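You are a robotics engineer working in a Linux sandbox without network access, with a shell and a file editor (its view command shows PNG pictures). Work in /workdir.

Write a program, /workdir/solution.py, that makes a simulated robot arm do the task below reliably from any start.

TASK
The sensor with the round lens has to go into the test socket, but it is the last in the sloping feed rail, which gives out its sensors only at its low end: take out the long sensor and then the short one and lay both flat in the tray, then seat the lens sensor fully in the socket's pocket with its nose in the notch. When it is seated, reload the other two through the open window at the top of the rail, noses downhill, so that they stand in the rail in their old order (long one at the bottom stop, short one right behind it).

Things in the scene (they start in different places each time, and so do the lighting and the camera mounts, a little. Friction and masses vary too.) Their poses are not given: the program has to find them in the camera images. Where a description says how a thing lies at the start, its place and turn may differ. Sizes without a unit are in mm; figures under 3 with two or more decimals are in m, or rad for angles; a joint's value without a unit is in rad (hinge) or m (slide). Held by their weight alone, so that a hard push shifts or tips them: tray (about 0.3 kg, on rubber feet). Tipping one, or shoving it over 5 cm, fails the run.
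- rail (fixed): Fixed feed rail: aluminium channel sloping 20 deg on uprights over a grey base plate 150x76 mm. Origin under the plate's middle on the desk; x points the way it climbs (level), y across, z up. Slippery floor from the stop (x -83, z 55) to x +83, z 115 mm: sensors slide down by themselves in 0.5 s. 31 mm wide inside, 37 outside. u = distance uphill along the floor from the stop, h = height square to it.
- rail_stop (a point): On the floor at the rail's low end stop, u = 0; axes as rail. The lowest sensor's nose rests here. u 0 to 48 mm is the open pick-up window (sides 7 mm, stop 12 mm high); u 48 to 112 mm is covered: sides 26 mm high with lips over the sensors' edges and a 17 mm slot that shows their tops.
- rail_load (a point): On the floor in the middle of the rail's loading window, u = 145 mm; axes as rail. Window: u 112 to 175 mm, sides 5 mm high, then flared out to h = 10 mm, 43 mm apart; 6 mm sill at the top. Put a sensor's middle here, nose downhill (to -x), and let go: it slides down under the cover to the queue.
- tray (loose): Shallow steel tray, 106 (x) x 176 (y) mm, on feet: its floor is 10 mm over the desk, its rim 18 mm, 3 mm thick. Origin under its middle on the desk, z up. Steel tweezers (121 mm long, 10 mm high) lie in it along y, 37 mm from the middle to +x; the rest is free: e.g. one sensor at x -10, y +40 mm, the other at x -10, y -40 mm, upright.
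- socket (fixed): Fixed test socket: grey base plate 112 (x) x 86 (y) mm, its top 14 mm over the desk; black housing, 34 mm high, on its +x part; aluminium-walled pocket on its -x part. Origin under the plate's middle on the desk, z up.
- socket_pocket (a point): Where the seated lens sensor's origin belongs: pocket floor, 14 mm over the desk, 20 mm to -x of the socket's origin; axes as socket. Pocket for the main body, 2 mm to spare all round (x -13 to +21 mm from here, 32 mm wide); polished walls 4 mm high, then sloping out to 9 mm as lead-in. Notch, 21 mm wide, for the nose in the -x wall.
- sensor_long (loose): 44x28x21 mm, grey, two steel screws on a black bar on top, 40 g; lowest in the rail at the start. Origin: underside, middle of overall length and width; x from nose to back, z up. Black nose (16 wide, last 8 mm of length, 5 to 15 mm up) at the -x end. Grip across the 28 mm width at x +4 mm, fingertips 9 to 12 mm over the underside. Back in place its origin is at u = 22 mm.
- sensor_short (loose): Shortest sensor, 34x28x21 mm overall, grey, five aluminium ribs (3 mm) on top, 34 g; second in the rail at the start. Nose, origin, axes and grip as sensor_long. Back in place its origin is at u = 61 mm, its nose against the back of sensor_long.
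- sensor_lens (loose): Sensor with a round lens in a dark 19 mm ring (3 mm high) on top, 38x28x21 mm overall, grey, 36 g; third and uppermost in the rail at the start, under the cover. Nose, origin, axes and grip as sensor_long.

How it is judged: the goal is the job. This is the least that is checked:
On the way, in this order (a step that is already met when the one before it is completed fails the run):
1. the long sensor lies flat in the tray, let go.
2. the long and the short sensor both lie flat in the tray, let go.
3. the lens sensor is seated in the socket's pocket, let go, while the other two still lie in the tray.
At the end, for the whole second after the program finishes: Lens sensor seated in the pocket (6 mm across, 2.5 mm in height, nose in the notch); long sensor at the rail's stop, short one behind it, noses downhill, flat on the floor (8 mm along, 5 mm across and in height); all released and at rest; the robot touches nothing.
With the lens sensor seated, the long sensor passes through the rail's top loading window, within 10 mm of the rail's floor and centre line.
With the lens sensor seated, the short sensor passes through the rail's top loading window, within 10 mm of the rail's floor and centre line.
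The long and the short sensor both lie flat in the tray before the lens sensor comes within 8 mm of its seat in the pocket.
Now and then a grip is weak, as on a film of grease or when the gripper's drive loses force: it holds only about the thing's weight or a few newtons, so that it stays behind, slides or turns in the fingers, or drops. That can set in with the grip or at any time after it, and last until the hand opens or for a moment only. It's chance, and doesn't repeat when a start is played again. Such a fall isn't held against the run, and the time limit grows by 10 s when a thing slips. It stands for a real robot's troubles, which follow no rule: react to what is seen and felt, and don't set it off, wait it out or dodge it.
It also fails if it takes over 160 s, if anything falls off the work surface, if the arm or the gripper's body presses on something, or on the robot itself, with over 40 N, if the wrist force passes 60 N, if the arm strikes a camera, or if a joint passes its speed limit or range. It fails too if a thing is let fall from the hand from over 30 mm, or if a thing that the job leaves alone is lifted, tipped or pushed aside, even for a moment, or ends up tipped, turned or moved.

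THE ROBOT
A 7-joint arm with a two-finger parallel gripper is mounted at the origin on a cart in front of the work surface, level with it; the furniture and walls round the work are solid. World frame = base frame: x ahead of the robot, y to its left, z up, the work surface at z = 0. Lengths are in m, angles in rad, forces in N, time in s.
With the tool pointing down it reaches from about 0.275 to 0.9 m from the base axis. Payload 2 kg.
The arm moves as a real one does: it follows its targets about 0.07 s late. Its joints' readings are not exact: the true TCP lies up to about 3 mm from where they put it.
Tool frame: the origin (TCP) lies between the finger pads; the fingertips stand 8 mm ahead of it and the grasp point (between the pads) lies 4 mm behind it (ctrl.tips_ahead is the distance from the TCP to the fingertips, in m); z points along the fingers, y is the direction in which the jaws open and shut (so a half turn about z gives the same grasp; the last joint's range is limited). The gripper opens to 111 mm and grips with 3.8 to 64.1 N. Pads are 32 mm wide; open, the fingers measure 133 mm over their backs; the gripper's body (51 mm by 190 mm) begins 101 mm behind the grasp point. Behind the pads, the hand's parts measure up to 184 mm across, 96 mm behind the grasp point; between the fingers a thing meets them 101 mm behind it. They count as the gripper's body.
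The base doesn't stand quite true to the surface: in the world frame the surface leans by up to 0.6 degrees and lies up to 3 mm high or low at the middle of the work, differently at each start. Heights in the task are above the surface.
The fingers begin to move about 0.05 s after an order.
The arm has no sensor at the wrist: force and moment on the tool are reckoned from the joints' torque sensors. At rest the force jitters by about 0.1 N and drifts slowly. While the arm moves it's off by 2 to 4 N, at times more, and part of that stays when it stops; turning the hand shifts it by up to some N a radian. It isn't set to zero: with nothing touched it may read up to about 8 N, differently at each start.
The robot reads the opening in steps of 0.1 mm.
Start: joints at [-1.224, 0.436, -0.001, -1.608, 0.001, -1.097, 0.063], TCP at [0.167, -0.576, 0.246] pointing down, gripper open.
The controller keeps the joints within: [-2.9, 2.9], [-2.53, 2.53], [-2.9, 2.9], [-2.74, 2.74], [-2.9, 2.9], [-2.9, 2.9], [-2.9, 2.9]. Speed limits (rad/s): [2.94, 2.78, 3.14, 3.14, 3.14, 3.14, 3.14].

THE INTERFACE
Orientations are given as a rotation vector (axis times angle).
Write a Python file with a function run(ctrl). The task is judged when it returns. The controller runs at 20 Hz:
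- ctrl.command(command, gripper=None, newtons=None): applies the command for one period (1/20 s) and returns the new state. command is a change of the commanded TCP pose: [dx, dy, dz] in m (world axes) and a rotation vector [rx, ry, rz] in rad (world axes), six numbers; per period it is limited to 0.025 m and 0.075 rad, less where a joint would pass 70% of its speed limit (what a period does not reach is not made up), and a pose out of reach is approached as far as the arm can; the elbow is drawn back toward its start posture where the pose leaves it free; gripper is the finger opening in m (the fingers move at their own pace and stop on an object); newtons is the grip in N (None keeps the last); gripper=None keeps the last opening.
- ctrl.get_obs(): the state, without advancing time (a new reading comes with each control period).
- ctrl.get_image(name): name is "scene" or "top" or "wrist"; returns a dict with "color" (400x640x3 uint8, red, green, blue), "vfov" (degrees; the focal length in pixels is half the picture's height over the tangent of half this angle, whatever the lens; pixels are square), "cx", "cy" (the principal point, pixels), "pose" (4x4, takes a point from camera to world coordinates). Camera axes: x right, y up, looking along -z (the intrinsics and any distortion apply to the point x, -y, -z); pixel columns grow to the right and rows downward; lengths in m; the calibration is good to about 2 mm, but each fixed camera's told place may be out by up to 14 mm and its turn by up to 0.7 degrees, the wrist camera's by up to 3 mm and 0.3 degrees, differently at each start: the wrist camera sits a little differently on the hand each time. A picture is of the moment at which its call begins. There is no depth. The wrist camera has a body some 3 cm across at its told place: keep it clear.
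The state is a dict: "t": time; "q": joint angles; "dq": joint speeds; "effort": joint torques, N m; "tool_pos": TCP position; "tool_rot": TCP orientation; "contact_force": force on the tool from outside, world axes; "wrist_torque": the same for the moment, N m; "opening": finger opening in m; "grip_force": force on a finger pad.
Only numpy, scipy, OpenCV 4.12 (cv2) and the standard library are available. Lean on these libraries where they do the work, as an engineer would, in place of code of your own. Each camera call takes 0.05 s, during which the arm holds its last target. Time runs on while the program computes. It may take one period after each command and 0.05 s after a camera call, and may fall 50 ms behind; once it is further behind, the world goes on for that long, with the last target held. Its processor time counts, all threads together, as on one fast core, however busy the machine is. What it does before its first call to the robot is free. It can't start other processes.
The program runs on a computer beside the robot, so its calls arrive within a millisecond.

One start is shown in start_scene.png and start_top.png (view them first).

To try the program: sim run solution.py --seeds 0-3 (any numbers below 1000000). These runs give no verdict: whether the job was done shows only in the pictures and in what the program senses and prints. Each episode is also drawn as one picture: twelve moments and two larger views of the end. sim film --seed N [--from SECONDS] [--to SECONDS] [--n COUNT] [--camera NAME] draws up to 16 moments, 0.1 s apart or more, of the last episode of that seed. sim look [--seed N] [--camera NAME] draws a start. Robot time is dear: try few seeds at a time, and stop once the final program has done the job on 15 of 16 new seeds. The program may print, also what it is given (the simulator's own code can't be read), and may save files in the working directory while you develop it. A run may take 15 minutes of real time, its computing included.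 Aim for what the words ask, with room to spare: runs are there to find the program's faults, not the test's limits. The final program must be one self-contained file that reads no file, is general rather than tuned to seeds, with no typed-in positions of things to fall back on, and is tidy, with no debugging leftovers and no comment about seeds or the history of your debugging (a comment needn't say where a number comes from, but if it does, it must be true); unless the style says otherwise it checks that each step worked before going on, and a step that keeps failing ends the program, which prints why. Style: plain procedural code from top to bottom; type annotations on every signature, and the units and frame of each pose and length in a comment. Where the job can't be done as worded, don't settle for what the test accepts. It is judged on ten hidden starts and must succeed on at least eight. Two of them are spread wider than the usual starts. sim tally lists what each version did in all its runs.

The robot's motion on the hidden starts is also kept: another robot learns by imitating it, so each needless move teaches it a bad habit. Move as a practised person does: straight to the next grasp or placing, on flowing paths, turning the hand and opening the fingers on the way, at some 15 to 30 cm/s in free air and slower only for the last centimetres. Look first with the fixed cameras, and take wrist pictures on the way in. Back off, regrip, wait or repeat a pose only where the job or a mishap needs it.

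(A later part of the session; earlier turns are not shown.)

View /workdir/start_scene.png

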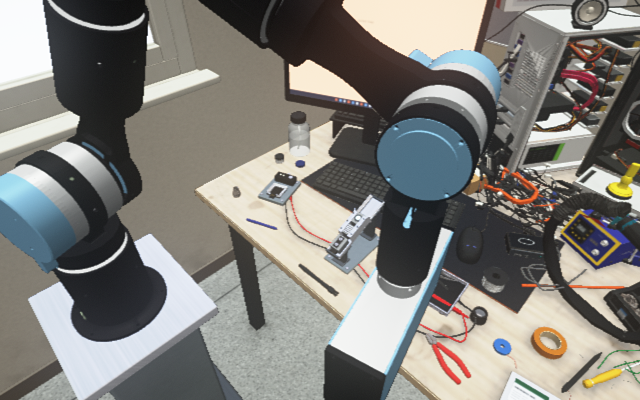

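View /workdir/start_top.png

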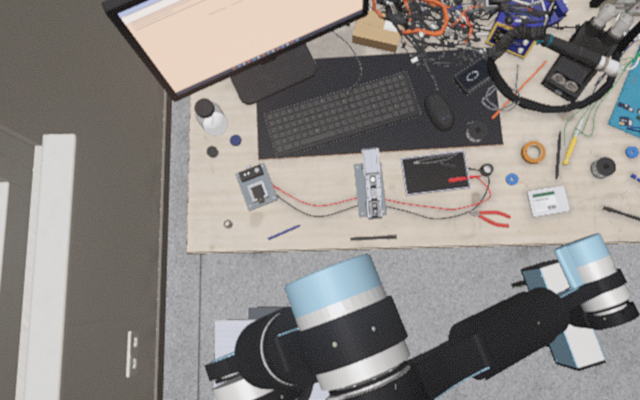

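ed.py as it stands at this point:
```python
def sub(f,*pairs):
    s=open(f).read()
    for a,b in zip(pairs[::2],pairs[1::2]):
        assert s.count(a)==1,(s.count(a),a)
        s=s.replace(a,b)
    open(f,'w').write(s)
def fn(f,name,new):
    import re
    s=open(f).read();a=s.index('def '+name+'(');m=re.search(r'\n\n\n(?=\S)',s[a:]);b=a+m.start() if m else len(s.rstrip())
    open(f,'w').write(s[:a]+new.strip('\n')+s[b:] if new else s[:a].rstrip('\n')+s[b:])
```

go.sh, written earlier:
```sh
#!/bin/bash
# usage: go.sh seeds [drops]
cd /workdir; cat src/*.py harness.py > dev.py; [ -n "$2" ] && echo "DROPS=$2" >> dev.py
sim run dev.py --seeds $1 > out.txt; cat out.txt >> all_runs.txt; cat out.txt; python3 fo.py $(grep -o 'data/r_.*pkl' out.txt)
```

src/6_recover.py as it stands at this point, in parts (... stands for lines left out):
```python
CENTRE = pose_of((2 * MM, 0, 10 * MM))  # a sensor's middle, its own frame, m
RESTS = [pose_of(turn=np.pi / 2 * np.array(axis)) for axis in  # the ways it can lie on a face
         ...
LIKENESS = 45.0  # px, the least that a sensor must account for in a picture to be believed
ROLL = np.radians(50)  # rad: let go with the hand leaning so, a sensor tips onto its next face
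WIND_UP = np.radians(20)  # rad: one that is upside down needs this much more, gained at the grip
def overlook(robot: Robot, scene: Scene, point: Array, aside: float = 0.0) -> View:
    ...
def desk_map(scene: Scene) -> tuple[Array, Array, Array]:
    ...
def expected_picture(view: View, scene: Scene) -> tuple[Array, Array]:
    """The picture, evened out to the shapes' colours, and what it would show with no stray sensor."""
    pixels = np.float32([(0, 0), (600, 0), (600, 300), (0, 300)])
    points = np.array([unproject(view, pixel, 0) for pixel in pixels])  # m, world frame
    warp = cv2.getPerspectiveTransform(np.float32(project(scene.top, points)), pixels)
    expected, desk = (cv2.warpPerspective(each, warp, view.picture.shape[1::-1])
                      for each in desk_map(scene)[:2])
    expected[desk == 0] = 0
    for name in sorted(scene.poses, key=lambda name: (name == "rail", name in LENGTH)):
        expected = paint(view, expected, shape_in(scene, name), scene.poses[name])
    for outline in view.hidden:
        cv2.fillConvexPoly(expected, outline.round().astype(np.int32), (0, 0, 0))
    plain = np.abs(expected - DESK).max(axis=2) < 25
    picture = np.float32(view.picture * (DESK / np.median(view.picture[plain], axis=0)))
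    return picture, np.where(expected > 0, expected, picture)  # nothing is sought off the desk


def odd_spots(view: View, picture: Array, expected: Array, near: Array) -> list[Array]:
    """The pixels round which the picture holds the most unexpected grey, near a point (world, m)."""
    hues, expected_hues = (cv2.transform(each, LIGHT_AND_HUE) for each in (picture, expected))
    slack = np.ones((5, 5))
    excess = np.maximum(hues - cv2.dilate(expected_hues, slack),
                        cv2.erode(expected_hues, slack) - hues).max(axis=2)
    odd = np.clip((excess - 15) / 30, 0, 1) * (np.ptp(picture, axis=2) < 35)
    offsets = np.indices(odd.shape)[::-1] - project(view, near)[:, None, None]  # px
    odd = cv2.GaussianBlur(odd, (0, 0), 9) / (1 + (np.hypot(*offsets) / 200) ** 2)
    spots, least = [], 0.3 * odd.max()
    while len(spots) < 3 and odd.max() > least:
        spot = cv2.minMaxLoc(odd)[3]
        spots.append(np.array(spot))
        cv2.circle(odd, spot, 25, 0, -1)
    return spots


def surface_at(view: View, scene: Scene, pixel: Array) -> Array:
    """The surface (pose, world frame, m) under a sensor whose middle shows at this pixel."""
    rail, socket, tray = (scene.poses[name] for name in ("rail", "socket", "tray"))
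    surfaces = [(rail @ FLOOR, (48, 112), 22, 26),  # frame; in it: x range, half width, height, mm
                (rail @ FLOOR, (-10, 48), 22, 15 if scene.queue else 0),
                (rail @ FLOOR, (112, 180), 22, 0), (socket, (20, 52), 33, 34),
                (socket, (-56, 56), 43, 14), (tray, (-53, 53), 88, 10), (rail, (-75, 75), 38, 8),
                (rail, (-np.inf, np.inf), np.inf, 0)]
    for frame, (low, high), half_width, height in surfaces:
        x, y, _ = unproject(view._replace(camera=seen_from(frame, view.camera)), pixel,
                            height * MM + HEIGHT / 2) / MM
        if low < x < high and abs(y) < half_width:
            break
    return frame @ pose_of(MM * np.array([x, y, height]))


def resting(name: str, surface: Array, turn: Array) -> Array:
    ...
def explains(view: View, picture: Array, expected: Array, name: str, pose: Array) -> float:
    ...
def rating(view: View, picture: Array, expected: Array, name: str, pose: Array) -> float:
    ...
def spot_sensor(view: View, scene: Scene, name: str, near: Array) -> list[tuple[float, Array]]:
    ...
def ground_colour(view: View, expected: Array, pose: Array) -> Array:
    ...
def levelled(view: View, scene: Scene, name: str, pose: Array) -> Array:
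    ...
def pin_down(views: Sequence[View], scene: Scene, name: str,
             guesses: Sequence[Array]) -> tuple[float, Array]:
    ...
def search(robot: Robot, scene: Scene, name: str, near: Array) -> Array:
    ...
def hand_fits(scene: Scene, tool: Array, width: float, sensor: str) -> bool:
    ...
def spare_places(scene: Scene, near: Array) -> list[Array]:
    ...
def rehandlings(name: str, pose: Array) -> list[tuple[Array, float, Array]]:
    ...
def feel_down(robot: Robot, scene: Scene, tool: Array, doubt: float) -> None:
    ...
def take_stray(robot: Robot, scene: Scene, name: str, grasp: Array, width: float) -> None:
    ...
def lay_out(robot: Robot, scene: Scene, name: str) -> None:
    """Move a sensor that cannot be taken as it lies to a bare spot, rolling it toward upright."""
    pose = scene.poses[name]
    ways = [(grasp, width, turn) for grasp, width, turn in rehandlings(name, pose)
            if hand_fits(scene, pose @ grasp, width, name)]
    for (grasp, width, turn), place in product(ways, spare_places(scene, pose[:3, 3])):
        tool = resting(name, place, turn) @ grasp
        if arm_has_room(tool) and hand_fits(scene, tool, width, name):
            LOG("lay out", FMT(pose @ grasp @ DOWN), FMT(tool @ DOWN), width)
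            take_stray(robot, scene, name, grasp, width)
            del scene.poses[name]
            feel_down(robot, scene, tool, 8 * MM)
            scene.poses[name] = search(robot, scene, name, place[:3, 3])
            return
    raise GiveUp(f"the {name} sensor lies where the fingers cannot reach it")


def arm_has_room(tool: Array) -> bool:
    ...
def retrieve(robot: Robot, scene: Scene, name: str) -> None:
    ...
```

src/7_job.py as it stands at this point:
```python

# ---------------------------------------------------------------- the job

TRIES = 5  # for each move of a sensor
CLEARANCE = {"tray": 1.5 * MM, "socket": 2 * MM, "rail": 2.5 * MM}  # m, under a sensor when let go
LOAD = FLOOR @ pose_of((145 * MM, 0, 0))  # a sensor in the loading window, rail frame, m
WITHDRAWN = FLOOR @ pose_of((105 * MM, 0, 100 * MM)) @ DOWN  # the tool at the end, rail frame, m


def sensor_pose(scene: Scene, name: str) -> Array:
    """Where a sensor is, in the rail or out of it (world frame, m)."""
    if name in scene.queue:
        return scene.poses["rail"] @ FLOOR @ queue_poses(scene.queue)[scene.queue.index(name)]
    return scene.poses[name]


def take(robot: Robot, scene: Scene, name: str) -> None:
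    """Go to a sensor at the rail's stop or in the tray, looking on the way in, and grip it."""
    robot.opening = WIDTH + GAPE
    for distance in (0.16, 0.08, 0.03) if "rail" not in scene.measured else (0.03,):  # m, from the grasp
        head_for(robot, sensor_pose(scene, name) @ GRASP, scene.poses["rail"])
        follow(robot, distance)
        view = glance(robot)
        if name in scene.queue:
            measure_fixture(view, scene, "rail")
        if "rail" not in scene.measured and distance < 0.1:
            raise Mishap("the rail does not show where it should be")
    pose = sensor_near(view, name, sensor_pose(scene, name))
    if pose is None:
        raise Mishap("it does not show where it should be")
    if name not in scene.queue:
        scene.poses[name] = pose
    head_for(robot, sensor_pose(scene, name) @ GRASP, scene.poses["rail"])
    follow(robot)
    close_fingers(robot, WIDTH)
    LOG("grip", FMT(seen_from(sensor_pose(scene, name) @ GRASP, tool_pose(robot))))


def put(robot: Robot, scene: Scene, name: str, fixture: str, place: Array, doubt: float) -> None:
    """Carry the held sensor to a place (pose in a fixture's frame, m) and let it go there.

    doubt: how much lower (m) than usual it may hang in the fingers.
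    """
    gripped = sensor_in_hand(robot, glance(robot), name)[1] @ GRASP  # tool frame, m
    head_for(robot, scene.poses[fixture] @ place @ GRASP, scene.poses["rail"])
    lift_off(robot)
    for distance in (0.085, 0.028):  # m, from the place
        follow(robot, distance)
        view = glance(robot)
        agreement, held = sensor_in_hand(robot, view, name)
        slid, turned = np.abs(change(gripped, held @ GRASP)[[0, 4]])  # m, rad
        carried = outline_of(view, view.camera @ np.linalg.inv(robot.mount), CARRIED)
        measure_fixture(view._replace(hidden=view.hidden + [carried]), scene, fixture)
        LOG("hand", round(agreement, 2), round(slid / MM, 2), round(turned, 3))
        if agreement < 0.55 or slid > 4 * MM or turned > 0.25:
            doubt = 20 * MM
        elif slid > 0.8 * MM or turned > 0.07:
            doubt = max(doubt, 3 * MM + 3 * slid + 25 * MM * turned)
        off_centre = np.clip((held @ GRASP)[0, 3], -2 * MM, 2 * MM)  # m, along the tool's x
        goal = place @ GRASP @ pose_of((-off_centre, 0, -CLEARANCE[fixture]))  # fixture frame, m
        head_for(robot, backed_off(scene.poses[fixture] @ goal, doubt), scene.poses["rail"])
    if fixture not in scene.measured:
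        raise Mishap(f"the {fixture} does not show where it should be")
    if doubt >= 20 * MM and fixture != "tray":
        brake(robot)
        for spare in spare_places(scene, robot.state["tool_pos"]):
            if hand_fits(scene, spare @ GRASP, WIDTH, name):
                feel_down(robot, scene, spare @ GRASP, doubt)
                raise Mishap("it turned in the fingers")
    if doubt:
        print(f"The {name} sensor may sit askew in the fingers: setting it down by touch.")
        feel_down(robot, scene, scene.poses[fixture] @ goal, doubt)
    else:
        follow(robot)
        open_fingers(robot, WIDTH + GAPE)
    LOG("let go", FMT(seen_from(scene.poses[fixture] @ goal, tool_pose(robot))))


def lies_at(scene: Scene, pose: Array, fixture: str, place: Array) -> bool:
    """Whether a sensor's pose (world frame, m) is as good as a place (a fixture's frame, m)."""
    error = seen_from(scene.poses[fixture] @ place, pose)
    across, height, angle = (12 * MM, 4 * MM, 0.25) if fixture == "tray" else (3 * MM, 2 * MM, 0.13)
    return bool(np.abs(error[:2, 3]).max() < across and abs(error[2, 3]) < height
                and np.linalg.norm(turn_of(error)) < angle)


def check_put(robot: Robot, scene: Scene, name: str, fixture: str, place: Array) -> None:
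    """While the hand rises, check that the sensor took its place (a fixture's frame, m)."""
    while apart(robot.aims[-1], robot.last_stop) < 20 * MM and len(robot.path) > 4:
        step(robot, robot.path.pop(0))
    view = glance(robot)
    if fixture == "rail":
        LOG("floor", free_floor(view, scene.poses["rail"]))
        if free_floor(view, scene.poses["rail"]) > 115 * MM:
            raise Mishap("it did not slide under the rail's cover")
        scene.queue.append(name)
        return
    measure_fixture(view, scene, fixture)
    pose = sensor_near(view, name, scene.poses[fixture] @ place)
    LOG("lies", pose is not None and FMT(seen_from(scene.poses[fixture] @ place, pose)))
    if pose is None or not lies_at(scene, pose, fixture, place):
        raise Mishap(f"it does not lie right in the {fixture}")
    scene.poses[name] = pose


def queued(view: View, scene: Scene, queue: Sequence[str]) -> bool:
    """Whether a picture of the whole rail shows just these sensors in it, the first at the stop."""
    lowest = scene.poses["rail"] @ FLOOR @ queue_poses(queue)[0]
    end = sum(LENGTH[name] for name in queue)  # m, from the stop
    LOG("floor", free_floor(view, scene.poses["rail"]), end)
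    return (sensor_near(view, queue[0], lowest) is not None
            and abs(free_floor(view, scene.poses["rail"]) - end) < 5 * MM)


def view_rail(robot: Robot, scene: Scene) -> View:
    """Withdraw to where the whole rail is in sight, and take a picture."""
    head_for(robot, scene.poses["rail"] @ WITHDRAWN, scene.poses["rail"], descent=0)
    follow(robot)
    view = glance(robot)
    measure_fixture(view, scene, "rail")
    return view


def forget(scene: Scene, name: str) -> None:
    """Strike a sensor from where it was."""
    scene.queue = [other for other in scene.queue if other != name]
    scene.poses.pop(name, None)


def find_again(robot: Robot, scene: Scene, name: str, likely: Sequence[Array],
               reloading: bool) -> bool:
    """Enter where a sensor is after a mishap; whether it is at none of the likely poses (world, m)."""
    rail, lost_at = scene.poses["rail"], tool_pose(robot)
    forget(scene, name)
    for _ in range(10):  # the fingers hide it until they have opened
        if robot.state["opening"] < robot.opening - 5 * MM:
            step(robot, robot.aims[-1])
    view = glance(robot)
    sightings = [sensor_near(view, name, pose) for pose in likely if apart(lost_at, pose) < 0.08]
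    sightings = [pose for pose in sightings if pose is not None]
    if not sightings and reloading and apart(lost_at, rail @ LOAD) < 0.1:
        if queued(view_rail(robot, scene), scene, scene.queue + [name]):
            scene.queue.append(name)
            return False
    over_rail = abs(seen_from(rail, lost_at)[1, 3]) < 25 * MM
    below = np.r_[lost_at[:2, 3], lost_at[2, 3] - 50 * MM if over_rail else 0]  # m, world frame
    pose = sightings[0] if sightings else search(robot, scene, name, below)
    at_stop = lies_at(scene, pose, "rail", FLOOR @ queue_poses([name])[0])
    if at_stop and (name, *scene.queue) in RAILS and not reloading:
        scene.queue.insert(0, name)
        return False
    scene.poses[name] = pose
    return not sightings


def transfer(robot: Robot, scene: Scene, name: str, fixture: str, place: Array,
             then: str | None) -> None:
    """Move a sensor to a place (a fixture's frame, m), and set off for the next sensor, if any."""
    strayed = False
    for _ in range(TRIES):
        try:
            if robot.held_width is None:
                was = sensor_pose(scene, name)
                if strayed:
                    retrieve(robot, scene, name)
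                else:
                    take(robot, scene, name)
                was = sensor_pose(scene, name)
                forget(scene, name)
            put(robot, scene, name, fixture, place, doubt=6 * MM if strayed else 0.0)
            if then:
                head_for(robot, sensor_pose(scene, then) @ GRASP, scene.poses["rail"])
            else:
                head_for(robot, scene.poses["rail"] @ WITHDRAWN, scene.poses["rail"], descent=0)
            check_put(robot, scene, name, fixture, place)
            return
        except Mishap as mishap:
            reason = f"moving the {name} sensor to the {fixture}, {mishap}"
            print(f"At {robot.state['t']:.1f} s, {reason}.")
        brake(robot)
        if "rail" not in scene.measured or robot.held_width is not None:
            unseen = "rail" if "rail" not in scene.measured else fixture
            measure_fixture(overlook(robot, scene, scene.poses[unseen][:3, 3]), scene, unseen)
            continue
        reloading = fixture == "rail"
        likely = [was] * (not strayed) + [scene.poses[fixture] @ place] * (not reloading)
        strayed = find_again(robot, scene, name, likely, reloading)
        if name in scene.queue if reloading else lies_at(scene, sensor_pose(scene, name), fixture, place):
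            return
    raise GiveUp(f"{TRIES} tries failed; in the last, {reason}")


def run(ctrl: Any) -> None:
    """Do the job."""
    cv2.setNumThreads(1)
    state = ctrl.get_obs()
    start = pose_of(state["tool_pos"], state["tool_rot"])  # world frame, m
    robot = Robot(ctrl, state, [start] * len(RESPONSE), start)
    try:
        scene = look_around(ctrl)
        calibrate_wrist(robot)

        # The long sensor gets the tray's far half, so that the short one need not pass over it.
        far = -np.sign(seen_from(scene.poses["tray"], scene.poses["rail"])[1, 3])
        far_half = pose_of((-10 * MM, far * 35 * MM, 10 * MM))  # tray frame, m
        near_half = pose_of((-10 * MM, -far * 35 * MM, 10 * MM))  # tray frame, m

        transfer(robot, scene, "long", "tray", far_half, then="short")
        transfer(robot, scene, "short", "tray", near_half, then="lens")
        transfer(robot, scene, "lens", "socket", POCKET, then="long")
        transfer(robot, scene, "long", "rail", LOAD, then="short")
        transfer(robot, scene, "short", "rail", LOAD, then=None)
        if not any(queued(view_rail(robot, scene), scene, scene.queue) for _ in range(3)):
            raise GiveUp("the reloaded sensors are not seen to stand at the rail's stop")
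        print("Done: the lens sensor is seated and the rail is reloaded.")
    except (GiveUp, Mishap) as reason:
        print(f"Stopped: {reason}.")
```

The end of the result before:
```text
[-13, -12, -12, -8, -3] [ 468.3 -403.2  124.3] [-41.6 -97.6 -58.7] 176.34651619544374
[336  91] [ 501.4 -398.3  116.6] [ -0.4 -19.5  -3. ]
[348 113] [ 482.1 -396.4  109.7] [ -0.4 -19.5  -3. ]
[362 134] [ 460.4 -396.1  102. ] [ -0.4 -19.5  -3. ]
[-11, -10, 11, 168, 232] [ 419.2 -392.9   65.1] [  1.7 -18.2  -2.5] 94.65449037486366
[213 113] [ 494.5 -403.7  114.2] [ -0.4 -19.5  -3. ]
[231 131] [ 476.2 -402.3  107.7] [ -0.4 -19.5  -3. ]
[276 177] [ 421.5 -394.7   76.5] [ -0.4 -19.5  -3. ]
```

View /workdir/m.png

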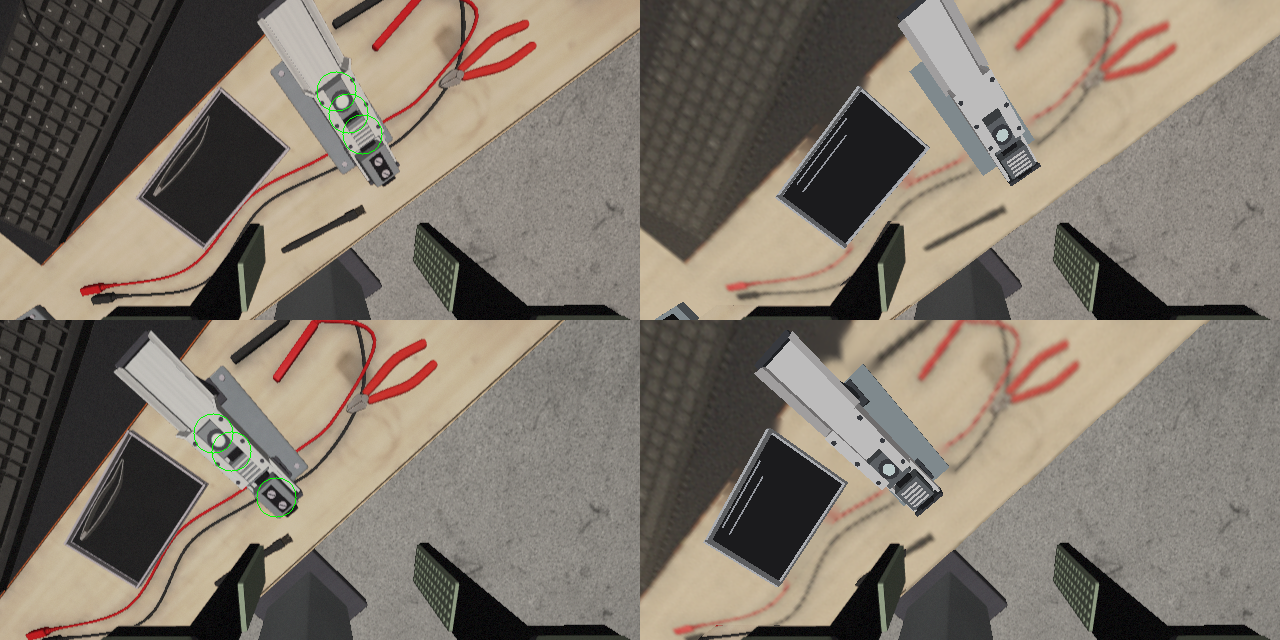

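```bash
cd /workdir; python3 - <<'E'
from ed import *
f='src/6_recover.py'
sub(f,'''    for outline in view.hidden:
        cv2''','''    cover = MM * np.array([(50, 120), (-15, 15), (20, 26)])  # m, floor frame; a queue may be held back
    for outline in view.hidden + [outline_of(view, scene.poses["rail"] @ FLOOR, cover)]:
        cv2''','len(spots) < 3','len(spots) < 4','22, 15 if scene.queue else 0)','22, 7)','  # nothing is sought off the desk','  # nothing is sought where it is 0')
f='src/7_job.py'
fn(f,'find_again','''
def sighting(view: View, name: str, likely: Sequence[Array]) -> Array | None:
    """A sensor's pose, if the picture shows it at one of these (world frame, m)."""
    for guess in likely:
        pose = sensor_near(view, name, guess) if apart(view.camera, guess) < 0.4 else None
        if pose is not None and apart(pose, guess) < 3 * MM:
            return pose
    return None


def find_again(robot: Robot, scene: Scene, name: str, likely: Sequence[Array],
               reloading: bool) -> bool:
    """Enter where a sensor is after a mishap; whether it is at none of the likely poses (world, m)."""
    rail, lost_at = scene.poses["rail"], tool_pose(robot)
    over_rail = abs(seen_from(rail, lost_at)[1, 3]) < 25 * MM
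    below = np.r_[lost_at[:2, 3], lost_at[2, 3] - 50 * MM if over_rail else 0]  # m, world frame
    forget(scene, name)
    for _ in range(10):  # the fingers hide it until they have opened
        if robot.state["opening"] < robot.opening - 5 * MM:
            step(robot, robot.aims[-1])
    pose = sighting(glance(robot), name, likely)
    if pose is None and reloading and apart(lost_at, rail @ LOAD) < 0.1:
        if queued(view_rail(robot, scene), scene, scene.queue + [name]):
            scene.queue.append(name)
            return False
    if pose is None:
        view = overlook(robot, scene, below)
        pose = sighting(view, name, likely)
        if pose is None:
            scene.poses[name] = search(robot, scene, name, below, view)
            return True
    if lies_at(scene, pose, "rail", FLOOR @ queue_poses([name])[0]):
        scene.queue.insert(0, name)
    else:
        scene.poses[name] = pose
    return False
''')
f='src/6_recover.py'
fn(f,'search','''
def search(robot: Robot, scene: Scene, name: str, near: Array, view: View) -> Array:
    """The pose of a sensor that was lost near a point (world frame, m), given a view over that."""
    for shift in ((0, 0, 0), (0, 0.1, 0), (0, -0.1, 0), (-0.06, 0, 0)):  # m, world frame
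        if any(shift):
            view = overlook(robot, scene, near + shift)
        guesses = [pose for score, pose in spot_sensor(view, scene, name, near) if score > LIKENESS]
        if guesses:
            side = np.sign(guesses[-1][1, 3] - view.camera[1, 3])
            second = overlook(robot, scene, guesses[-1][:3, 3], side * 0.06)
            score, pose = pin_down([view, second], scene, name, guesses[-8:])
            LOG("found", round(score), FMT(pose), "up", pose[2, :3].round(2))
            KEEP((view, second, scene, name, near))
            if score > LIKENESS:
                return pose
    raise GiveUp(f"the {name} sensor was lost and cannot be found")
''')
sub(f,"            scene.poses[name] = search(robot, scene, name, place[:3, 3])","            view = overlook(robot, scene, place[:3, 3])\n            scene.poses[name] = search(robot, scene, name, place[:3, 3], view)")
E
./go.sh 6 '{1:11,2:12,3:62,4:29,5:23}' | grep -v 'fix\|hand'
```

```text
seed 6: ran (95.87 s, 8.57 s of it while the program computed)
  peaks (forces smoothed over 0.04 s; joint_speed as a share of its limit): {'wrist_N': 14.72, 'joint_speed': 0.49}
  printed:
      2.47 near long 0.76 1.0
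      3.27 grip [ 0.2  0.6 -0.3] [-0.1  0.1  0. ]
    At 3.9 s, moving the long sensor to the tray, it slipped out of the fingers.
      4.12 near long 0.04 0.0
      4.12 near long 0.03 0.06
      5.22 near long 0.32 0.48
      5.22 near long 0.03 0.12
      7.58 found 180 [ 418.6 -393.8   65.6] [  2.7 -17.7  -2.6] up [0.3  0.05 0.95]
    The long sensor may sit askew in the fingers: setting it down by touch.
      14.72 let go [ 0.4 -0.1  3.3] [ 0. -0. -0.]
      15.03 near long 0.79 0.99
      15.03 lies [ 0.8  0.3 -0. ] [ 0.  -0.   0.5]
      16.23 near short 0.89 1.0
      17.07 grip [ 0.5 -0.1  0. ] [0. 0. 0.]
    At 17.7 s, moving the short sensor to the tray, it slipped out of the fingers.
      17.98 near short 0.28 0.0
      17.98 near short 0.05 0.07
      18.98 near short 0.32 0.41
      18.98 near short 0.01 0.09
      20.88 found 309 [ 367.6 -380.8   23.7] [ -76.6 -162.4   -0. ] up [ 0.01 -0.   -1.  ]
      20.88 lay out [ 365.5 -382.5   22.2] [  7.2 -18.9  39. ] [534.5 -79.2  22. ] [ 37.4  40.  -80.2] 0.034
      34.52 found 239 [533.3 -89.2  14.1] [-89.9  -4.2   4.9] up [-0.01 -1.    0.  ]
      34.52 lay out [532.3 -78.8  20.1] [ -0.3   0.4 -84.2] [530.2 -92.3  20.6] [ 38.2  39.6 -81.8] 0.034
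      46.83 found 246 [ 528.5 -102.2   -0.4] [0.3 0.5 3. ] up [-0.01  0.    1.  ]
    The short sensor may sit askew in the fingers: setting it down by touch.
      53.48 let go [-0.  -0.8  2.8] [ 0.  -0.1 -0. ]
      53.78 near short 0.87 1.0
      53.78 lies [ 0.3  1.1 -0. ] [ 0.  -0.   0.4]
      54.78 near lens 0.89 1.0
      55.68 grip [ 0.1 -0.6  0.4] [ 0. -0. -0.]
      59.03 let go [ 0.4  0.  -0.3] [ 0.  -0.   0.1]
      59.33 near lens 0.9 1.0
      59.33 lies [-1.9 -0.1 -0.1] [ 0.  -0.   0.1]
      60.93 near long 0.8 1.0
      61.78 grip [ 0.2 -0.5  0.6] [ 0. -0. -0.]
    At 63.6 s, moving the long sensor to the rail, it slipped out of the fingers.
      63.93 near long 0.05 0.07
      65.03 floor 0.042 0.044
      65.03 near long 0.7 1.0
      66.13 near short 0.88 1.0
      66.98 grip [-0.2  0.3  0.6] [ 0.  -0.1 -0. ]
    At 68.2 s, moving the short sensor to the rail, it slipped out of the fingers.
      68.48 near short 0.05 0.09
      69.53 floor 0.042 0.078
      69.53 near long 0.71 0.93
      70.73 near short 0.11 0.04
      73.28 found 169 [ 581.6 -340.6   12.5] [ 89.3 -13.9 -14.8] up [-0.01  1.   -0.  ]
      73.28 lay out [ 578.4 -350.6   18.5] [ 0.5  0.3 71.7] [ 381.  -179.4   20. ] [-23.   46.3  49.2] 0.034
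      85.80 found 439 [ 384.8 -173.3   -1.6] [ -0.1   0.6 -36.9] up [-0.01 -0.    1.  ]
    The short sensor may sit askew in the fingers: setting it down by touch.
      93.27 let go [-0.1  0.5  0.4] [-0.  -0.1  0. ]
      93.57 floor 0.081
      94.47 floor 0.076 0.078
      94.47 near long 0.68 1.0
    Done: the lens sensor is seated and the rail is reloaded.
    data/r_221104601.pkl
seed 6 drawn, picture: /workdir/pics/film_24_6.png
1 run
data/r_221104601.pkl
  14.57 [ 0.8  1.1 12.3] 27.9 12.0
  14.62 [ 0.4  1.4 12.5] 27.9 12.0
  14.68 [0.3 0.6 9.7] 27.9 12.0
  29.77 [ 0.3 -1.9  7.1] 33.8 12.0
  29.82 [ 0.3 -1.9  7.5] 33.8 12.0
  29.87 [ 0.2 -1.3  6.6] 33.8 12.0
  39.48 [-1.3  1.3  9. ] 33.9 12.0
  39.52 [-2.7  1.8 12.3] 33.9 12.0
  42.23 [-0.5 -2.1  7.6] 33.9 12.0
  42.27 [-0.4 -2.5  8.5] 33.9 12.0
  53.33 [ 1.1  1.6 12.2] 28.1 12.0
  53.38 [ 0.7  1.7 12.3] 28.1 12.0
  53.43 [0.6 1.1 9.8] 28.1 12.0
  58.88 [-1.6 -0.1 10.9] 27.9 12.0
  58.93 [-1.5  0.1 17.1] 27.9 12.0
  58.98 [-0.9 -0.2 10.2] 27.9 12.0
  81.62 [1.3 1.5 6.6] 33.9 12.0
  81.67 [1.  1.6 7.2] 33.9 12.0
  81.72 [0.8 2.4 9.2] 33.9 12.0
  81.83 [ 2.8 -3.7  3.8] 48.8 2.0
  89.92 [-0.1  1.3 10.4] 27.9 12.0
  89.97 [-0.7  1.9 13.6] 27.9 12.0
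  93.17 [-3.1  2.1  8.2] 27.9 16.5
  93.22 [-3.2  2.5  7.4] 27.9 16.1
```

```bash
cd /workdir && wc -l src/*.py && cat src/1_head.py src/2_shapes.py src/3_vision.py
```

```bash
cd /workdir && cat src/4_motion.py src/5_scene.py
```

```bash
cd /workdir && cat src/6_recover.py src/7_job.py; cat harness.py go.sh
```

```text
  105 src/1_head.py
  144 src/2_shapes.py
  208 src/3_vision.py
  284 src/4_motion.py
  106 src/5_scene.py
  312 src/6_recover.py
  228 src/7_job.py
 1387 total
"""Put the lens sensor from the feed rail into the test socket, then reload the rail.

Conventions
- Lengths are in m, angles in rad, forces in N and times in s, unless a comment says mm or px.
- A pose is a 4x4 matrix that takes points from a thing's own frame to the frame named for it.
- World frame: the robot's base, z up. Tool frame: at the TCP, z along the fingers, y along the
  jaws' travel, x toward the wrist camera. The things' own frames are those of the task.
- Floor frame: on the rail's floor at its stop, x uphill (u), y across, z square to the floor (h).
"""
from dataclasses import dataclass, field
from itertools import product
from operator import itemgetter
from typing import Any, NamedTuple, Sequence

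import cv2
import numpy as np
from scipy.interpolate import make_interp_spline
from scipy.ndimage import gaussian_filter1d
from scipy.spatial.transform import Rotation

Array = np.ndarray
Numbers = Sequence[float] | np.ndarray

MM = 0.001  # m
SCORE = itemgetter(0)  # sorts (score, pose) pairs

# The things, as the task describes them.
SLOPE = np.radians(20)  # rad, of the rail's floor
LENGTH = {"long": 44 * MM, "short": 34 * MM, "lens": 38 * MM}  # m, along a sensor's x
WIDTH, HEIGHT = 28 * MM, 21 * MM  # m, along a sensor's y and z


class Face(NamedTuple):
    """A flat, convex patch of a thing's surface."""
    corners: Array  # mm, the thing's frame, anticlockwise as seen from outside
    colour: Numbers  # red, green, blue when it faces up
    exact: bool  # whether its edges are sure enough to measure a pose by


class Shape(NamedTuple):
    """A thing's faces in painting order, and points on its exact edges (m, the thing's frame)."""
    corners: Array
    normals: Array
    colours: Array
    edge_points: Array
    edge_tangents: Array
    edge_faces: Array


class View(NamedTuple):
    """A picture and where it was taken from."""
    picture: Array  # red, green, blue, 0 to 255
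    camera: Array  # pose, world frame, m
    focal: float  # px
    centre: Array  # px, the principal point
    hidden: list[Array]  # px, outlines of what the hand covers


class Fit(NamedTuple):
    """A pose measured by edges."""
    agreement: float  # the share of the edge points that lie on edges in the pictures
    pose: Array  # world frame, m
    spread: Array  # how far it may be out: m along and rad about its own x, y, z


# ---------------------------------------------------------------- poses

def pose_of(place: Numbers = (0, 0, 0), turn: Numbers = (0, 0, 0)) -> Array:
    """The pose with this origin (m) and rotation vector (rad), both in the same frame."""
    pose = np.eye(4)
    pose[:3, :3] = cv2.Rodrigues(np.array(turn, float))[0]
    pose[:3, 3] = place
    return pose


def apply(pose: Array, points: Numbers) -> Array:
    """Points (m) taken from a pose's own frame to the frame it is given in."""
    return np.asarray(points) @ pose[:3, :3].T + pose[:3, 3]


def seen_from(frame: Array, pose: Array) -> Array:
    """A pose (m) expressed in the frame of another; both are given in the same frame."""
    return np.linalg.solve(frame, pose)


def turn_of(pose: Array) -> Array:
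    """A pose's rotation vector (rad), in the frame the pose is given in."""
    return Rotation.from_matrix(pose[:3, :3]).as_rotvec()


def change(start: Array, end: Array) -> Array:
    """Shift (m) and rotation vector (rad) from one pose to another, in their common frame."""
    return np.r_[end[:3, 3] - start[:3, 3], turn_of(end[:3, :3] @ start[:3, :3].T)]


def changed(pose: Array, step: Array) -> Array:
    """A pose after a shift (m) and a turn on the spot (rad), in the frame it is given in."""
    result = pose_of(pose[:3, 3] + step[:3], step[3:])
    result[:3, :3] = result[:3, :3] @ pose[:3, :3]
    return result


FLOOR = pose_of((-83 * MM, 0, 55 * MM), (0, -SLOPE, 0))  # the floor frame, rail frame, m
POCKET = pose_of((-20 * MM, 0, 14 * MM))  # the seated lens sensor, socket frame, m


# ---------------------------------------------------------------- what the things look like

DESK, PLATE, STEEL, RIM = (195, 178, 150), (128, 138, 142), (150, 153, 160), (170, 172, 176)
ALUMINIUM, CASING, DARK, BLACK = (200, 198, 198), (95, 100, 104), (58, 61, 66), (28, 28, 30)
GLASS = (195, 212, 212)
CORNERS = 12  # per face; one with fewer repeats its last


def patch(x: Numbers, y: Numbers, z: float, colour: Numbers, exact: bool = False) -> list[Face]:
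    """An upward rectangle over these ranges (mm, the thing's frame)."""
    (x0, x1), (y0, y1) = sorted(x), sorted(y)
    return [Face(np.array([(x0, y0, z), (x1, y0, z), (x1, y1, z), (x0, y1, z)]), colour, exact)]


def disc(centre: Numbers, radius: float, colour: Numbers, exact: bool = False) -> list[Face]:
    """An upward disc (mm, the thing's frame)."""
    angles = np.linspace(0, 2 * np.pi, CORNERS, endpoint=False)
    rim = radius * np.c_[np.cos(angles), np.sin(angles), 0 * angles]
    return [Face(rim + centre, colour, exact)]


def ramp(corners: Sequence[Numbers], colour: Numbers, exact: bool = False) -> list[Face]:
    """The upper side of a sloping patch with these corners (mm, the thing's frame)."""
    points = np.array(corners, float)
    upward = np.cross(points[1] - points[0], points[2] - points[1])[2] > 0
    return [Face(points if upward else points[::-1], colour, exact)]


def box(x: Numbers, y: Numbers, z: Numbers, colour: Numbers, exact: bool = False) -> list[Face]:
    """A box over these ranges (mm, the thing's frame), as its -x, +x, -y, +y, -z, +z faces."""
    (x0, x1), (y0, y1), (z0, z1) = sorted(x), sorted(y), sorted(z)
    points = np.array([(a, b, c) for a in (x0, x1) for b in (y0, y1) for c in (z0, z1)], float)
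    sides = [0, 1, 3, 2], [4, 6, 7, 5], [0, 4, 5, 1], [2, 3, 7, 6], [0, 2, 6, 4], [1, 5, 7, 3]
    return [Face(points[side], colour, exact) for side in sides]


def moved(faces: list[Face], pose: Array, exact: bool = True) -> list[Face]:
    """The faces of a part that has this pose (m) in the frame of the whole."""
    return [Face(apply(pose, f.corners * MM) / MM, f.colour, f.exact and exact) for f in faces]


def sensor_faces(name: str) -> list[Face]:
    """A sensor (mm, its own frame)."""
    half, top, trim = LENGTH[name] / 2 / MM, 20.5, 23.1  # mm; the top's edges are rounded
    body = box((8 - half, half), (-14, 14), (0, top), CASING, True)
    faces = body[:1] + box((-half, 8 - half), (-8, 8), (5, 15), BLACK, True) + body[5:]
    if name == "long":
        faces += box((-11, 19), (-6.8, 6.8), (top, 22.3), BLACK, True)
        faces += disc((-4, 0, trim), 4, STEEL, True) + disc((12, 0, trim), 4, STEEL, True)
    elif name == "short":
        for x in np.linspace(-5, 13, 5):
            faces += box((x - 1, x + 1), (-9.9, 9.9), (top, trim), STEEL)[:4]
            faces += patch((x - 1, x + 1), (-9.9, 9.9), trim, ALUMINIUM, True)
    else:
        faces += disc((4, 0, top), 9.5, DARK, True) + disc((4, 0, trim), 9.5, DARK, True)
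        faces += disc((4, 0, trim), 5.8, GLASS, True)
    stripes = box((11 - half, half - 3), (-14, 14), (2, 5), BLACK, True)[2:4]
    return faces + body[1:5] + stripes


def queue_poses(queue: Sequence[str]) -> list[Array]:
    """Where these sensors rest in the rail, lowest first (floor frame, m)."""
    backs = np.cumsum([LENGTH[name] for name in queue])  # m, from the stop
    return [pose_of((back - LENGTH[name] / 2, 0, 0)) for name, back in zip(queue, backs)]


def rail_faces(queue: Sequence[str]) -> list[Face]:
    """The rail with these sensors in it (mm, rail frame; the channel is laid out in the floor frame)."""
    base = box((-75, 75), (-38, 38), (0, 8), PLATE, True)
    base += box((-72, -42), (-16, 16), (8, 12), DARK) + box((42, 72), (-16, 16), (8, 12), DARK)
    base += box((-63, -51), (-12, 12), (12, 55), DARK) + box((51, 63), (-12, 12), (12, 97), DARK)
    channel = patch((0, 176), (-15.5, 15.5), 0, ALUMINIUM)
    channel += box((176, 180), (-18.5, 18.5), (-3, 6), DARK, True)
    channel += box((-4, 0), (-18.5, 18.5), (-3, 12), DARK)
    lips = []
    for side in (-1, 1):
        inner, outer, flare = 15.5 * side, 18.5 * side, 22 * side
        channel += box((0, 48), (inner, outer), (-3, 7), ALUMINIUM)
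        channel += box((112, 176), (inner, outer), (-3, 5), ALUMINIUM)
        channel += ramp([(112, inner, 5), (176, inner, 5), (176, flare, 10), (112, flare, 10)],
                        ALUMINIUM)
        channel += box((48, 112), (inner, outer), (-3, 26), ALUMINIUM)
        lips += patch((48, 112), (8.5 * side, outer), 26, ALUMINIUM, True)
        for u in (55, 80, 105):
            lips += disc((u, 15.5 * side, 26.5), 2, DARK, True)
    for name, pose in zip(queue, queue_poses(queue)):
        channel += moved(sensor_faces(name), pose, exact=False)
    return base + moved(channel + lips, FLOOR)


def socket_faces() -> list[Face]:
    """The socket (mm, its own frame)."""
    faces = box((-56, 56), (-43, 43), (2, 12.5), PLATE, True)  # up to its rounded edge
    faces += patch((-51, -39), (-8.5, 8.5), 15.6, BLACK, True) + patch((-39, 1), (-16, 16), 14, BLACK)
    faces += box((1, 5), (-20, 20), (14, 18), ALUMINIUM, True)[:1]
    for side in (-1, 1):
        inner, outer, notch = 16 * side, 22 * side, 10.5 * side
        faces += box((-37, 5), (inner, 20 * side), (14, 18), ALUMINIUM, True)
        faces += ramp([(-33, inner, 18), (1, inner, 18), (7, outer, 23), (-39, outer, 23)],
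                      ALUMINIUM, True)
        faces += ramp([(-33, notch, 18), (-33, inner, 18), (-39, outer, 23), (-39, notch, 23)],
                      ALUMINIUM)
    faces += ramp([(1, -16, 18), (1, 16, 18), (7, 22, 23), (7, -22, 23)], ALUMINIUM, True)
    faces += box((21.7, 49.7), (-31.7, 31.7), (14, 32.8), BLACK, True)
    faces += disc((35.7, 16.2, 35.8), 2.4, ALUMINIUM, True)
    faces += disc((35.7, 6.2, 35.8), 2.4, ALUMINIUM, True)
    return faces + disc((35.7, -18, 36.8), 5.8, STEEL, True)


def tray_faces() -> list[Face]:
    """The tray with the tweezers in it (mm, its own frame)."""
    faces = patch((-50, 50), (-85, 85), 10, STEEL) + patch((-49, 49), (-84, 84), 10, BLACK, True)
    faces += patch((30, 31.5), (-35, 58), 18, STEEL) + patch((41, 42.5), (-50, 55), 18, STEEL)
    for side in (-1, 1):
        faces += box((50.5 * side, 53 * side), (-88, 88), (8, 17.5), RIM, True)
        faces += box((-53, 53), (85.5 * side, 88 * side), (8, 17.5), RIM, True)
    return faces


def shape_of(faces: list[Face]) -> Shape:
    """Faces packed for drawing, with a point about every 2 mm along their exact edges."""
    corners = MM * np.array([np.pad(f.corners, ((0, CORNERS - len(f.corners)), (0, 0)), "edge")
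                             for f in faces])
    normals = np.cross(corners[:, 1] - corners[:, 0], corners[:, 2] - corners[:, 1])
    normals /= np.linalg.norm(normals, axis=1, keepdims=True)
    points, tangents, owners = [], [], []
    for index, face in enumerate(faces):
        if face.exact:
            for start, end in zip(face.corners, np.roll(face.corners, -1, axis=0)):
                length = np.linalg.norm(end - start)  # mm
                count = int(np.clip(length / 2, 1, 30))
                points += list(np.linspace(start, end, 2 * count + 1)[1::2] * MM)
                tangents += [(end - start) / length] * count
                owners += [index] * count
    colours = np.array([f.colour for f in faces], np.float32)
    return Shape(corners, normals, colours, np.array(points), np.array(tangents), np.array(owners))


SHAPES = {name: shape_of(sensor_faces(name)) for name in LENGTH}
SHAPES |= {"socket": shape_of(socket_faces()), "tray": shape_of(tray_faces())}
RAILS = {queue: shape_of(rail_faces(queue)) for queue in
         [("long", "short", "lens"), ("short", "lens"), ("lens",), (), ("long",), ("long", "short")]}


# ---------------------------------------------------------------- finding things in pictures

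LIGHT_AND_HUE = np.array([[0.3, 0.4, 0.3], [1.5, 0, -1.5]], np.float32)  # from red, green, blue
NUDGE = 1e-4  # m or rad, for derivatives
NUDGES = [pose_of(row[:3], row[3:]) for row in np.eye(6) * NUDGE]


def project(view: View, points: Array) -> Array:
    """The pixels (column, row) of points in the world frame (m)."""
    local = (points - view.camera[:3, 3]) @ view.camera[:3, :3]
    return view.centre + view.focal * local[..., :2] * (1, -1) / np.maximum(-local[..., 2:], MM)


def unproject(view: View, pixel: Numbers, height: float) -> Array:
    """The point (world frame, m) that a pixel shows, if it lies at this world height (m)."""
    ray = view.camera[:3, :3] @ np.r_[(pixel - view.centre) * (1, -1) / view.focal, -1]
    return view.camera[:3, 3] + ray * (height - view.camera[2, 3]) / ray[2]


def sample(picture: Array, pixels: Array, how: int = cv2.INTER_LINEAR) -> Array:
    """A picture's values at a table of pixels (column, row)."""
    return cv2.remap(picture, pixels.astype(np.float32), None, how, borderMode=cv2.BORDER_REPLICATE)


def draw(view: View, shape: Shape, pose: Array, zoom: int) -> tuple[Array, Array]:
    """Which face of a thing at this pose (world frame, m) shows where, zoom times magnified.

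    Returns the labels (0: background, 1: the hand, 2 on: the faces) and their first pixel.
    """
    corners = apply(pose, shape.corners)
    pixels = np.clip(project(view, corners), -200, 840)
    origin = np.floor(pixels.min(axis=(0, 1))) - 4
    columns, rows = (np.ceil(pixels.max(axis=(0, 1))) + 5 - origin).astype(int)
    labels = np.zeros((rows * zoom, columns * zoom), np.uint16)
    facing = np.sum(shape.normals @ pose[:3, :3].T * (view.camera[:3, 3] - corners[:, 0]), 1) > 0
    outlines = [(pixels[i], int(i) + 2) for i in np.flatnonzero(facing)]
    for outline, label in outlines + [(outline, 1) for outline in view.hidden]:
        sixteenths = ((outline - origin + 0.5) * zoom - 0.5) * 16
        cv2.fillConvexPoly(labels, sixteenths.round().astype(np.int32), label, shift=4)
    return labels, origin


def palette(shape: Shape, pose: Array, background: Numbers) -> Array:
    """The colour of each of draw's labels for a thing at this pose (world frame), lit from above."""
    shade = 0.55 + 0.45 * np.clip(shape.normals @ pose[2, :3], 0, 1) ** 2
    return np.vstack([background, BLACK, shape.colours * shade[:, None]]).astype(np.float32)


def paint(view: View, canvas: Array, shape: Shape, pose: Array, glare: float = 0.0) -> Array:
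    """A copy of a canvas with a thing at this pose (world frame, m) on it; glare lightens its top."""
    labels, origin = draw(view._replace(hidden=[]), shape, pose, 3)
    placing = np.c_[3 * np.eye(2), 1 - 3 * origin]
    labels = cv2.warpAffine(labels, placing, canvas.shape[1::-1],
                            flags=cv2.INTER_NEAREST | cv2.WARP_INVERSE_MAP)
    colours = palette(shape, pose, DESK)
    colours[2:][shape.normals @ pose[2, :3] > 0.8] += glare
    canvas = canvas.copy()
    canvas[labels > 0] = colours[labels[labels > 0]]
    return canvas


def match(view: View, shape: Shape, pose: Array, reach: int,
          background: Numbers = DESK) -> tuple[float, Array]:
    """Slide a thing level from this pose, by up to reach px, to where it best fits the picture.

    Returns the correlation there and the pose; poses are in the world frame (m).
    """
    labels, origin = draw(view._replace(hidden=[]), shape, pose, 3)
    colours = np.c_[palette(shape, pose, background), np.arange(len(shape.colours) + 2) > 0]
    drawing = cv2.resize(colours.astype(np.float32).take(labels, axis=0), None,
                         fx=1 / 3, fy=1 / 3, interpolation=cv2.INTER_AREA)
    drawing = cv2.GaussianBlur(drawing, (3, 3), 0.7)
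    size = np.array(drawing.shape[1::-1]) + 2 * reach
    window = cv2.getRectSubPix(view.picture, size.tolist(), origin - reach + (size - 1) / 2)
    scores = cv2.matchTemplate(cv2.transform(window.astype(np.float32), LIGHT_AND_HUE),
                               cv2.transform(drawing[..., :3], LIGHT_AND_HUE),
                               cv2.TM_CCOEFF_NORMED, mask=np.sqrt(drawing[..., 3]))
    _, score, _, best = cv2.minMaxLoc(np.where(np.abs(scores) <= 1, scores, 0))
    middle = apply(pose, shape.edge_points.mean(axis=0))
    found = unproject(view, project(view, middle) + best - reach, middle[2])
    return score, pose_of(found - middle) @ pose


def halved(view: View) -> View:
    """A view at half its resolution."""
    return View(cv2.pyrDown(view.picture), view.camera, view.focal / 2, view.centre / 2, [])


def find_edges(view: View, pixels: Array, normals: Array, contrasts: Array,
               reach: float) -> tuple[Array, Array]:
    """How far (px) along each normal the picture has its expected colour step, and whether at all."""
    offsets = np.arange(-reach - 1, reach + 1.01, 0.25)
    colours = sample(view.picture, pixels[:, None] + normals[:, None] * offsets[:, None],
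                     cv2.INTER_CUBIC).astype(np.float32)
    weights = (contrasts / np.abs(contrasts).sum(axis=1, keepdims=True))[..., None]
    levels = (colours @ weights)[..., 0]
    light = (colours ** 2 @ weights)[..., 0]  # the lens blurs light, not gamma-coded levels
    steps, offsets = light[:, 6:] - light[:, :-6], offsets[3:-3]
    best = np.argmax(steps * np.exp(-0.5 * (offsets / reach) ** 2 * (reach > 2)), axis=1)
    strength = (levels[:, 6:] - levels[:, :-6])[np.arange(len(best)), best]
    return offsets[best], (strength > 6) & (np.abs(offsets[best]) <= reach)


def edge_normals(view: View, points: Array, tangents: Array) -> tuple[Array, Array]:
    """The pixels of edge points (world frame, m), and the outward normals there in the picture."""
    pixels = project(view, points)
    along = project(view, points + tangents * MM) - pixels
    along /= np.linalg.norm(along, axis=1, keepdims=True) + 1e-9
    return pixels, along[:, ::-1] * (-1, 1)


def edge_rates(view: View, pose: Array, points: Array, normals: Array) -> Array:
    """How edge points (m, own frame) move along their normals: px per m and rad, own axes."""
    nudged = np.array([apply(pose @ nudge, points) for nudge in NUDGES])
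    shifts = project(view, nudged) - project(view, apply(pose, points))
    return np.sum(shifts * normals, axis=2).T / NUDGE


def visible_edges(view: View, shape: Shape, pose: Array,
                  background: Numbers | None) -> tuple[Array, Array, Array]:
    """Points (m, own frame), tangents and colour steps of the clean edges at a pose (world, m).

    Without a background colour, the thing's outline is left out.
    """
    labels, origin = draw(view, shape, pose, 3)
    pixels, normals = edge_normals(view, apply(pose, shape.edge_points),
                                   shape.edge_tangents @ pose[:3, :3].T)
    across = pixels[:, None] + normals[:, None] * np.array([-2, -0.6, 0.6, 2])[:, None]
    found = sample(labels, (across - origin + 0.5) * 3 - 0.5, cv2.INTER_NEAREST)
    colours = palette(shape, pose, DESK if background is None else background)[found]
    steps = np.linalg.norm(np.diff(colours, axis=1), axis=2)
    clean = (found[:, 1] == shape.edge_faces + 2) & (found[:, 2] < found[:, 1])
    clean &= (found != 1).all(axis=1) & (steps[:, 1] > 45 + steps[:, 0] + steps[:, 2])
    clean &= ((pixels > 4) & (pixels < np.array(view.picture.shape[1::-1]) - 5)).all(axis=1)
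    clean &= (found[:, 2] > 0) | (background is not None)
    contrasts = colours[:, 2] - colours[:, 1]
    return shape.edge_points[clean], shape.edge_tangents[clean], contrasts[clean]


def fit_edges(views: Sequence[View], edges: Sequence[tuple[Array, Array, Array]], pose: Array,
              spread: Array, reaches: Numbers) -> Fit:
    """Move a pose (world frame, m) until its edges lie on the pictures' edges.

    spread: how far it may be out along and about its own axes (m, rad).
    reaches: how far to search in each round (px).
    """
    usable = [(view, *each) for view, each in zip(views, edges) if len(each[0]) >= 12]
    if not usable:
        return Fit(0.0, pose, spread)
    total = np.zeros(6)
    for reach in reaches:
        measured = []
        for view, points, tangents, contrasts in usable:
            pixels, normals = edge_normals(view, apply(pose, points), tangents @ pose[:3, :3].T)
            measured.append((edge_rates(view, pose, points, normals),
                             *find_edges(view, pixels, normals, contrasts, reach)))
        rates, gaps, seen = (np.concatenate(column) for column in zip(*measured))
        shift = np.zeros(6)
        for tolerance in np.linspace(reach, reach / 3, 5):
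            misses = np.abs(gaps - rates @ shift)  # px
            noise = np.clip(5 * np.median(misses), 1, 4)  # px; neighbouring points err together
            weights = seen / (noise * (1 + (misses / tolerance) ** 2)) ** 2
            variance = np.linalg.inv((rates.T * weights) @ rates + np.diag(spread ** -2.0))
            shift = variance @ ((rates.T * weights) @ gaps - total / spread ** 2)
        pose, total = pose @ pose_of(shift[:3], shift[3:]), total + shift
    agreement = np.mean(seen & (np.abs(gaps - rates @ shift) < 1))
    return Fit(float(agreement), pose, np.sqrt(np.diag(variance)))


def fit(views: Sequence[View], shape: Shape, pose: Array, spread: Array,
        background: Numbers | None = DESK, reaches: Numbers = (4, 2.5, 2)) -> Fit:
    """fit_edges for the edges that a thing shows at about this pose (world frame, m)."""
    edges = [visible_edges(view, shape, pose, background) for view in views]
    return fit_edges(views, edges, pose, spread, reaches)


def finger_edges(opening: float) -> tuple[Array, Array, Array]:
    """Points (m, tool frame), tangents and colour steps of the hand's outline at this opening (m)."""
    half = opening / 2 / MM
    corners = [((15.6, half + 9.1, 8), (15.6, half + 11.4, -80)),  # mm; a finger's back
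               ((15.6, half + 4, 8), (15.6, half + 8.6, 8)),  # its tip
               ((-14.2, half - 0.15, 8), (14.2, half - 0.15, 8)),  # the four sides of its pad
               ((-14.2, half - 0.15, -50.3), (-14.2, half - 0.15, 8)),
               ((-14.2, half + 2.8, -50.3), (14.2, half + 2.8, -50.3)),
               ((14.2, half + 2.8, -50.3), (14.2, half + 2.8, 8))]
    finger = np.array(corners)
    palm = [[(20.85, -50, -105), (20.85, 50, -105)]]  # mm
    lines = MM * np.vstack([finger, finger[:, ::-1] * (1, -1, 1), palm])
    spans = lines[:, 1] - lines[:, 0]
    points = lines[:, :1] + spans[:, None] * np.linspace(0.12, 0.88, 16)[:, None]
    tangents = np.repeat(spans / np.linalg.norm(spans, axis=1, keepdims=True), 16, axis=0)
    return points.reshape(-1, 3), tangents, -np.ones_like(tangents)


def hand_blocks(opening: float) -> Array:
    """The x, y and z ranges (m, tool frame) of the fingers and the body at this opening (m)."""
    half = opening / 2 / MM
    return MM * np.array([((-17, 17), (half - 1, half + 12), (-95, 9)),
                          ((-17, 17), (-half - 12, 1 - half), (-95, 9)),
                          ((-26, 26), (-97, 97), (-160, -102))])


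def outline_of(view: View, tool: Array, block: Array) -> Array:
    """What a block (ranges in m, tool frame) covers (px) at this tool pose (world frame, m)."""
    corners = np.stack(np.meshgrid(*block), axis=-1).reshape(-1, 3)
    return cv2.convexHull(project(view, apply(tool, corners)).astype(np.float32))[:, 0]
```

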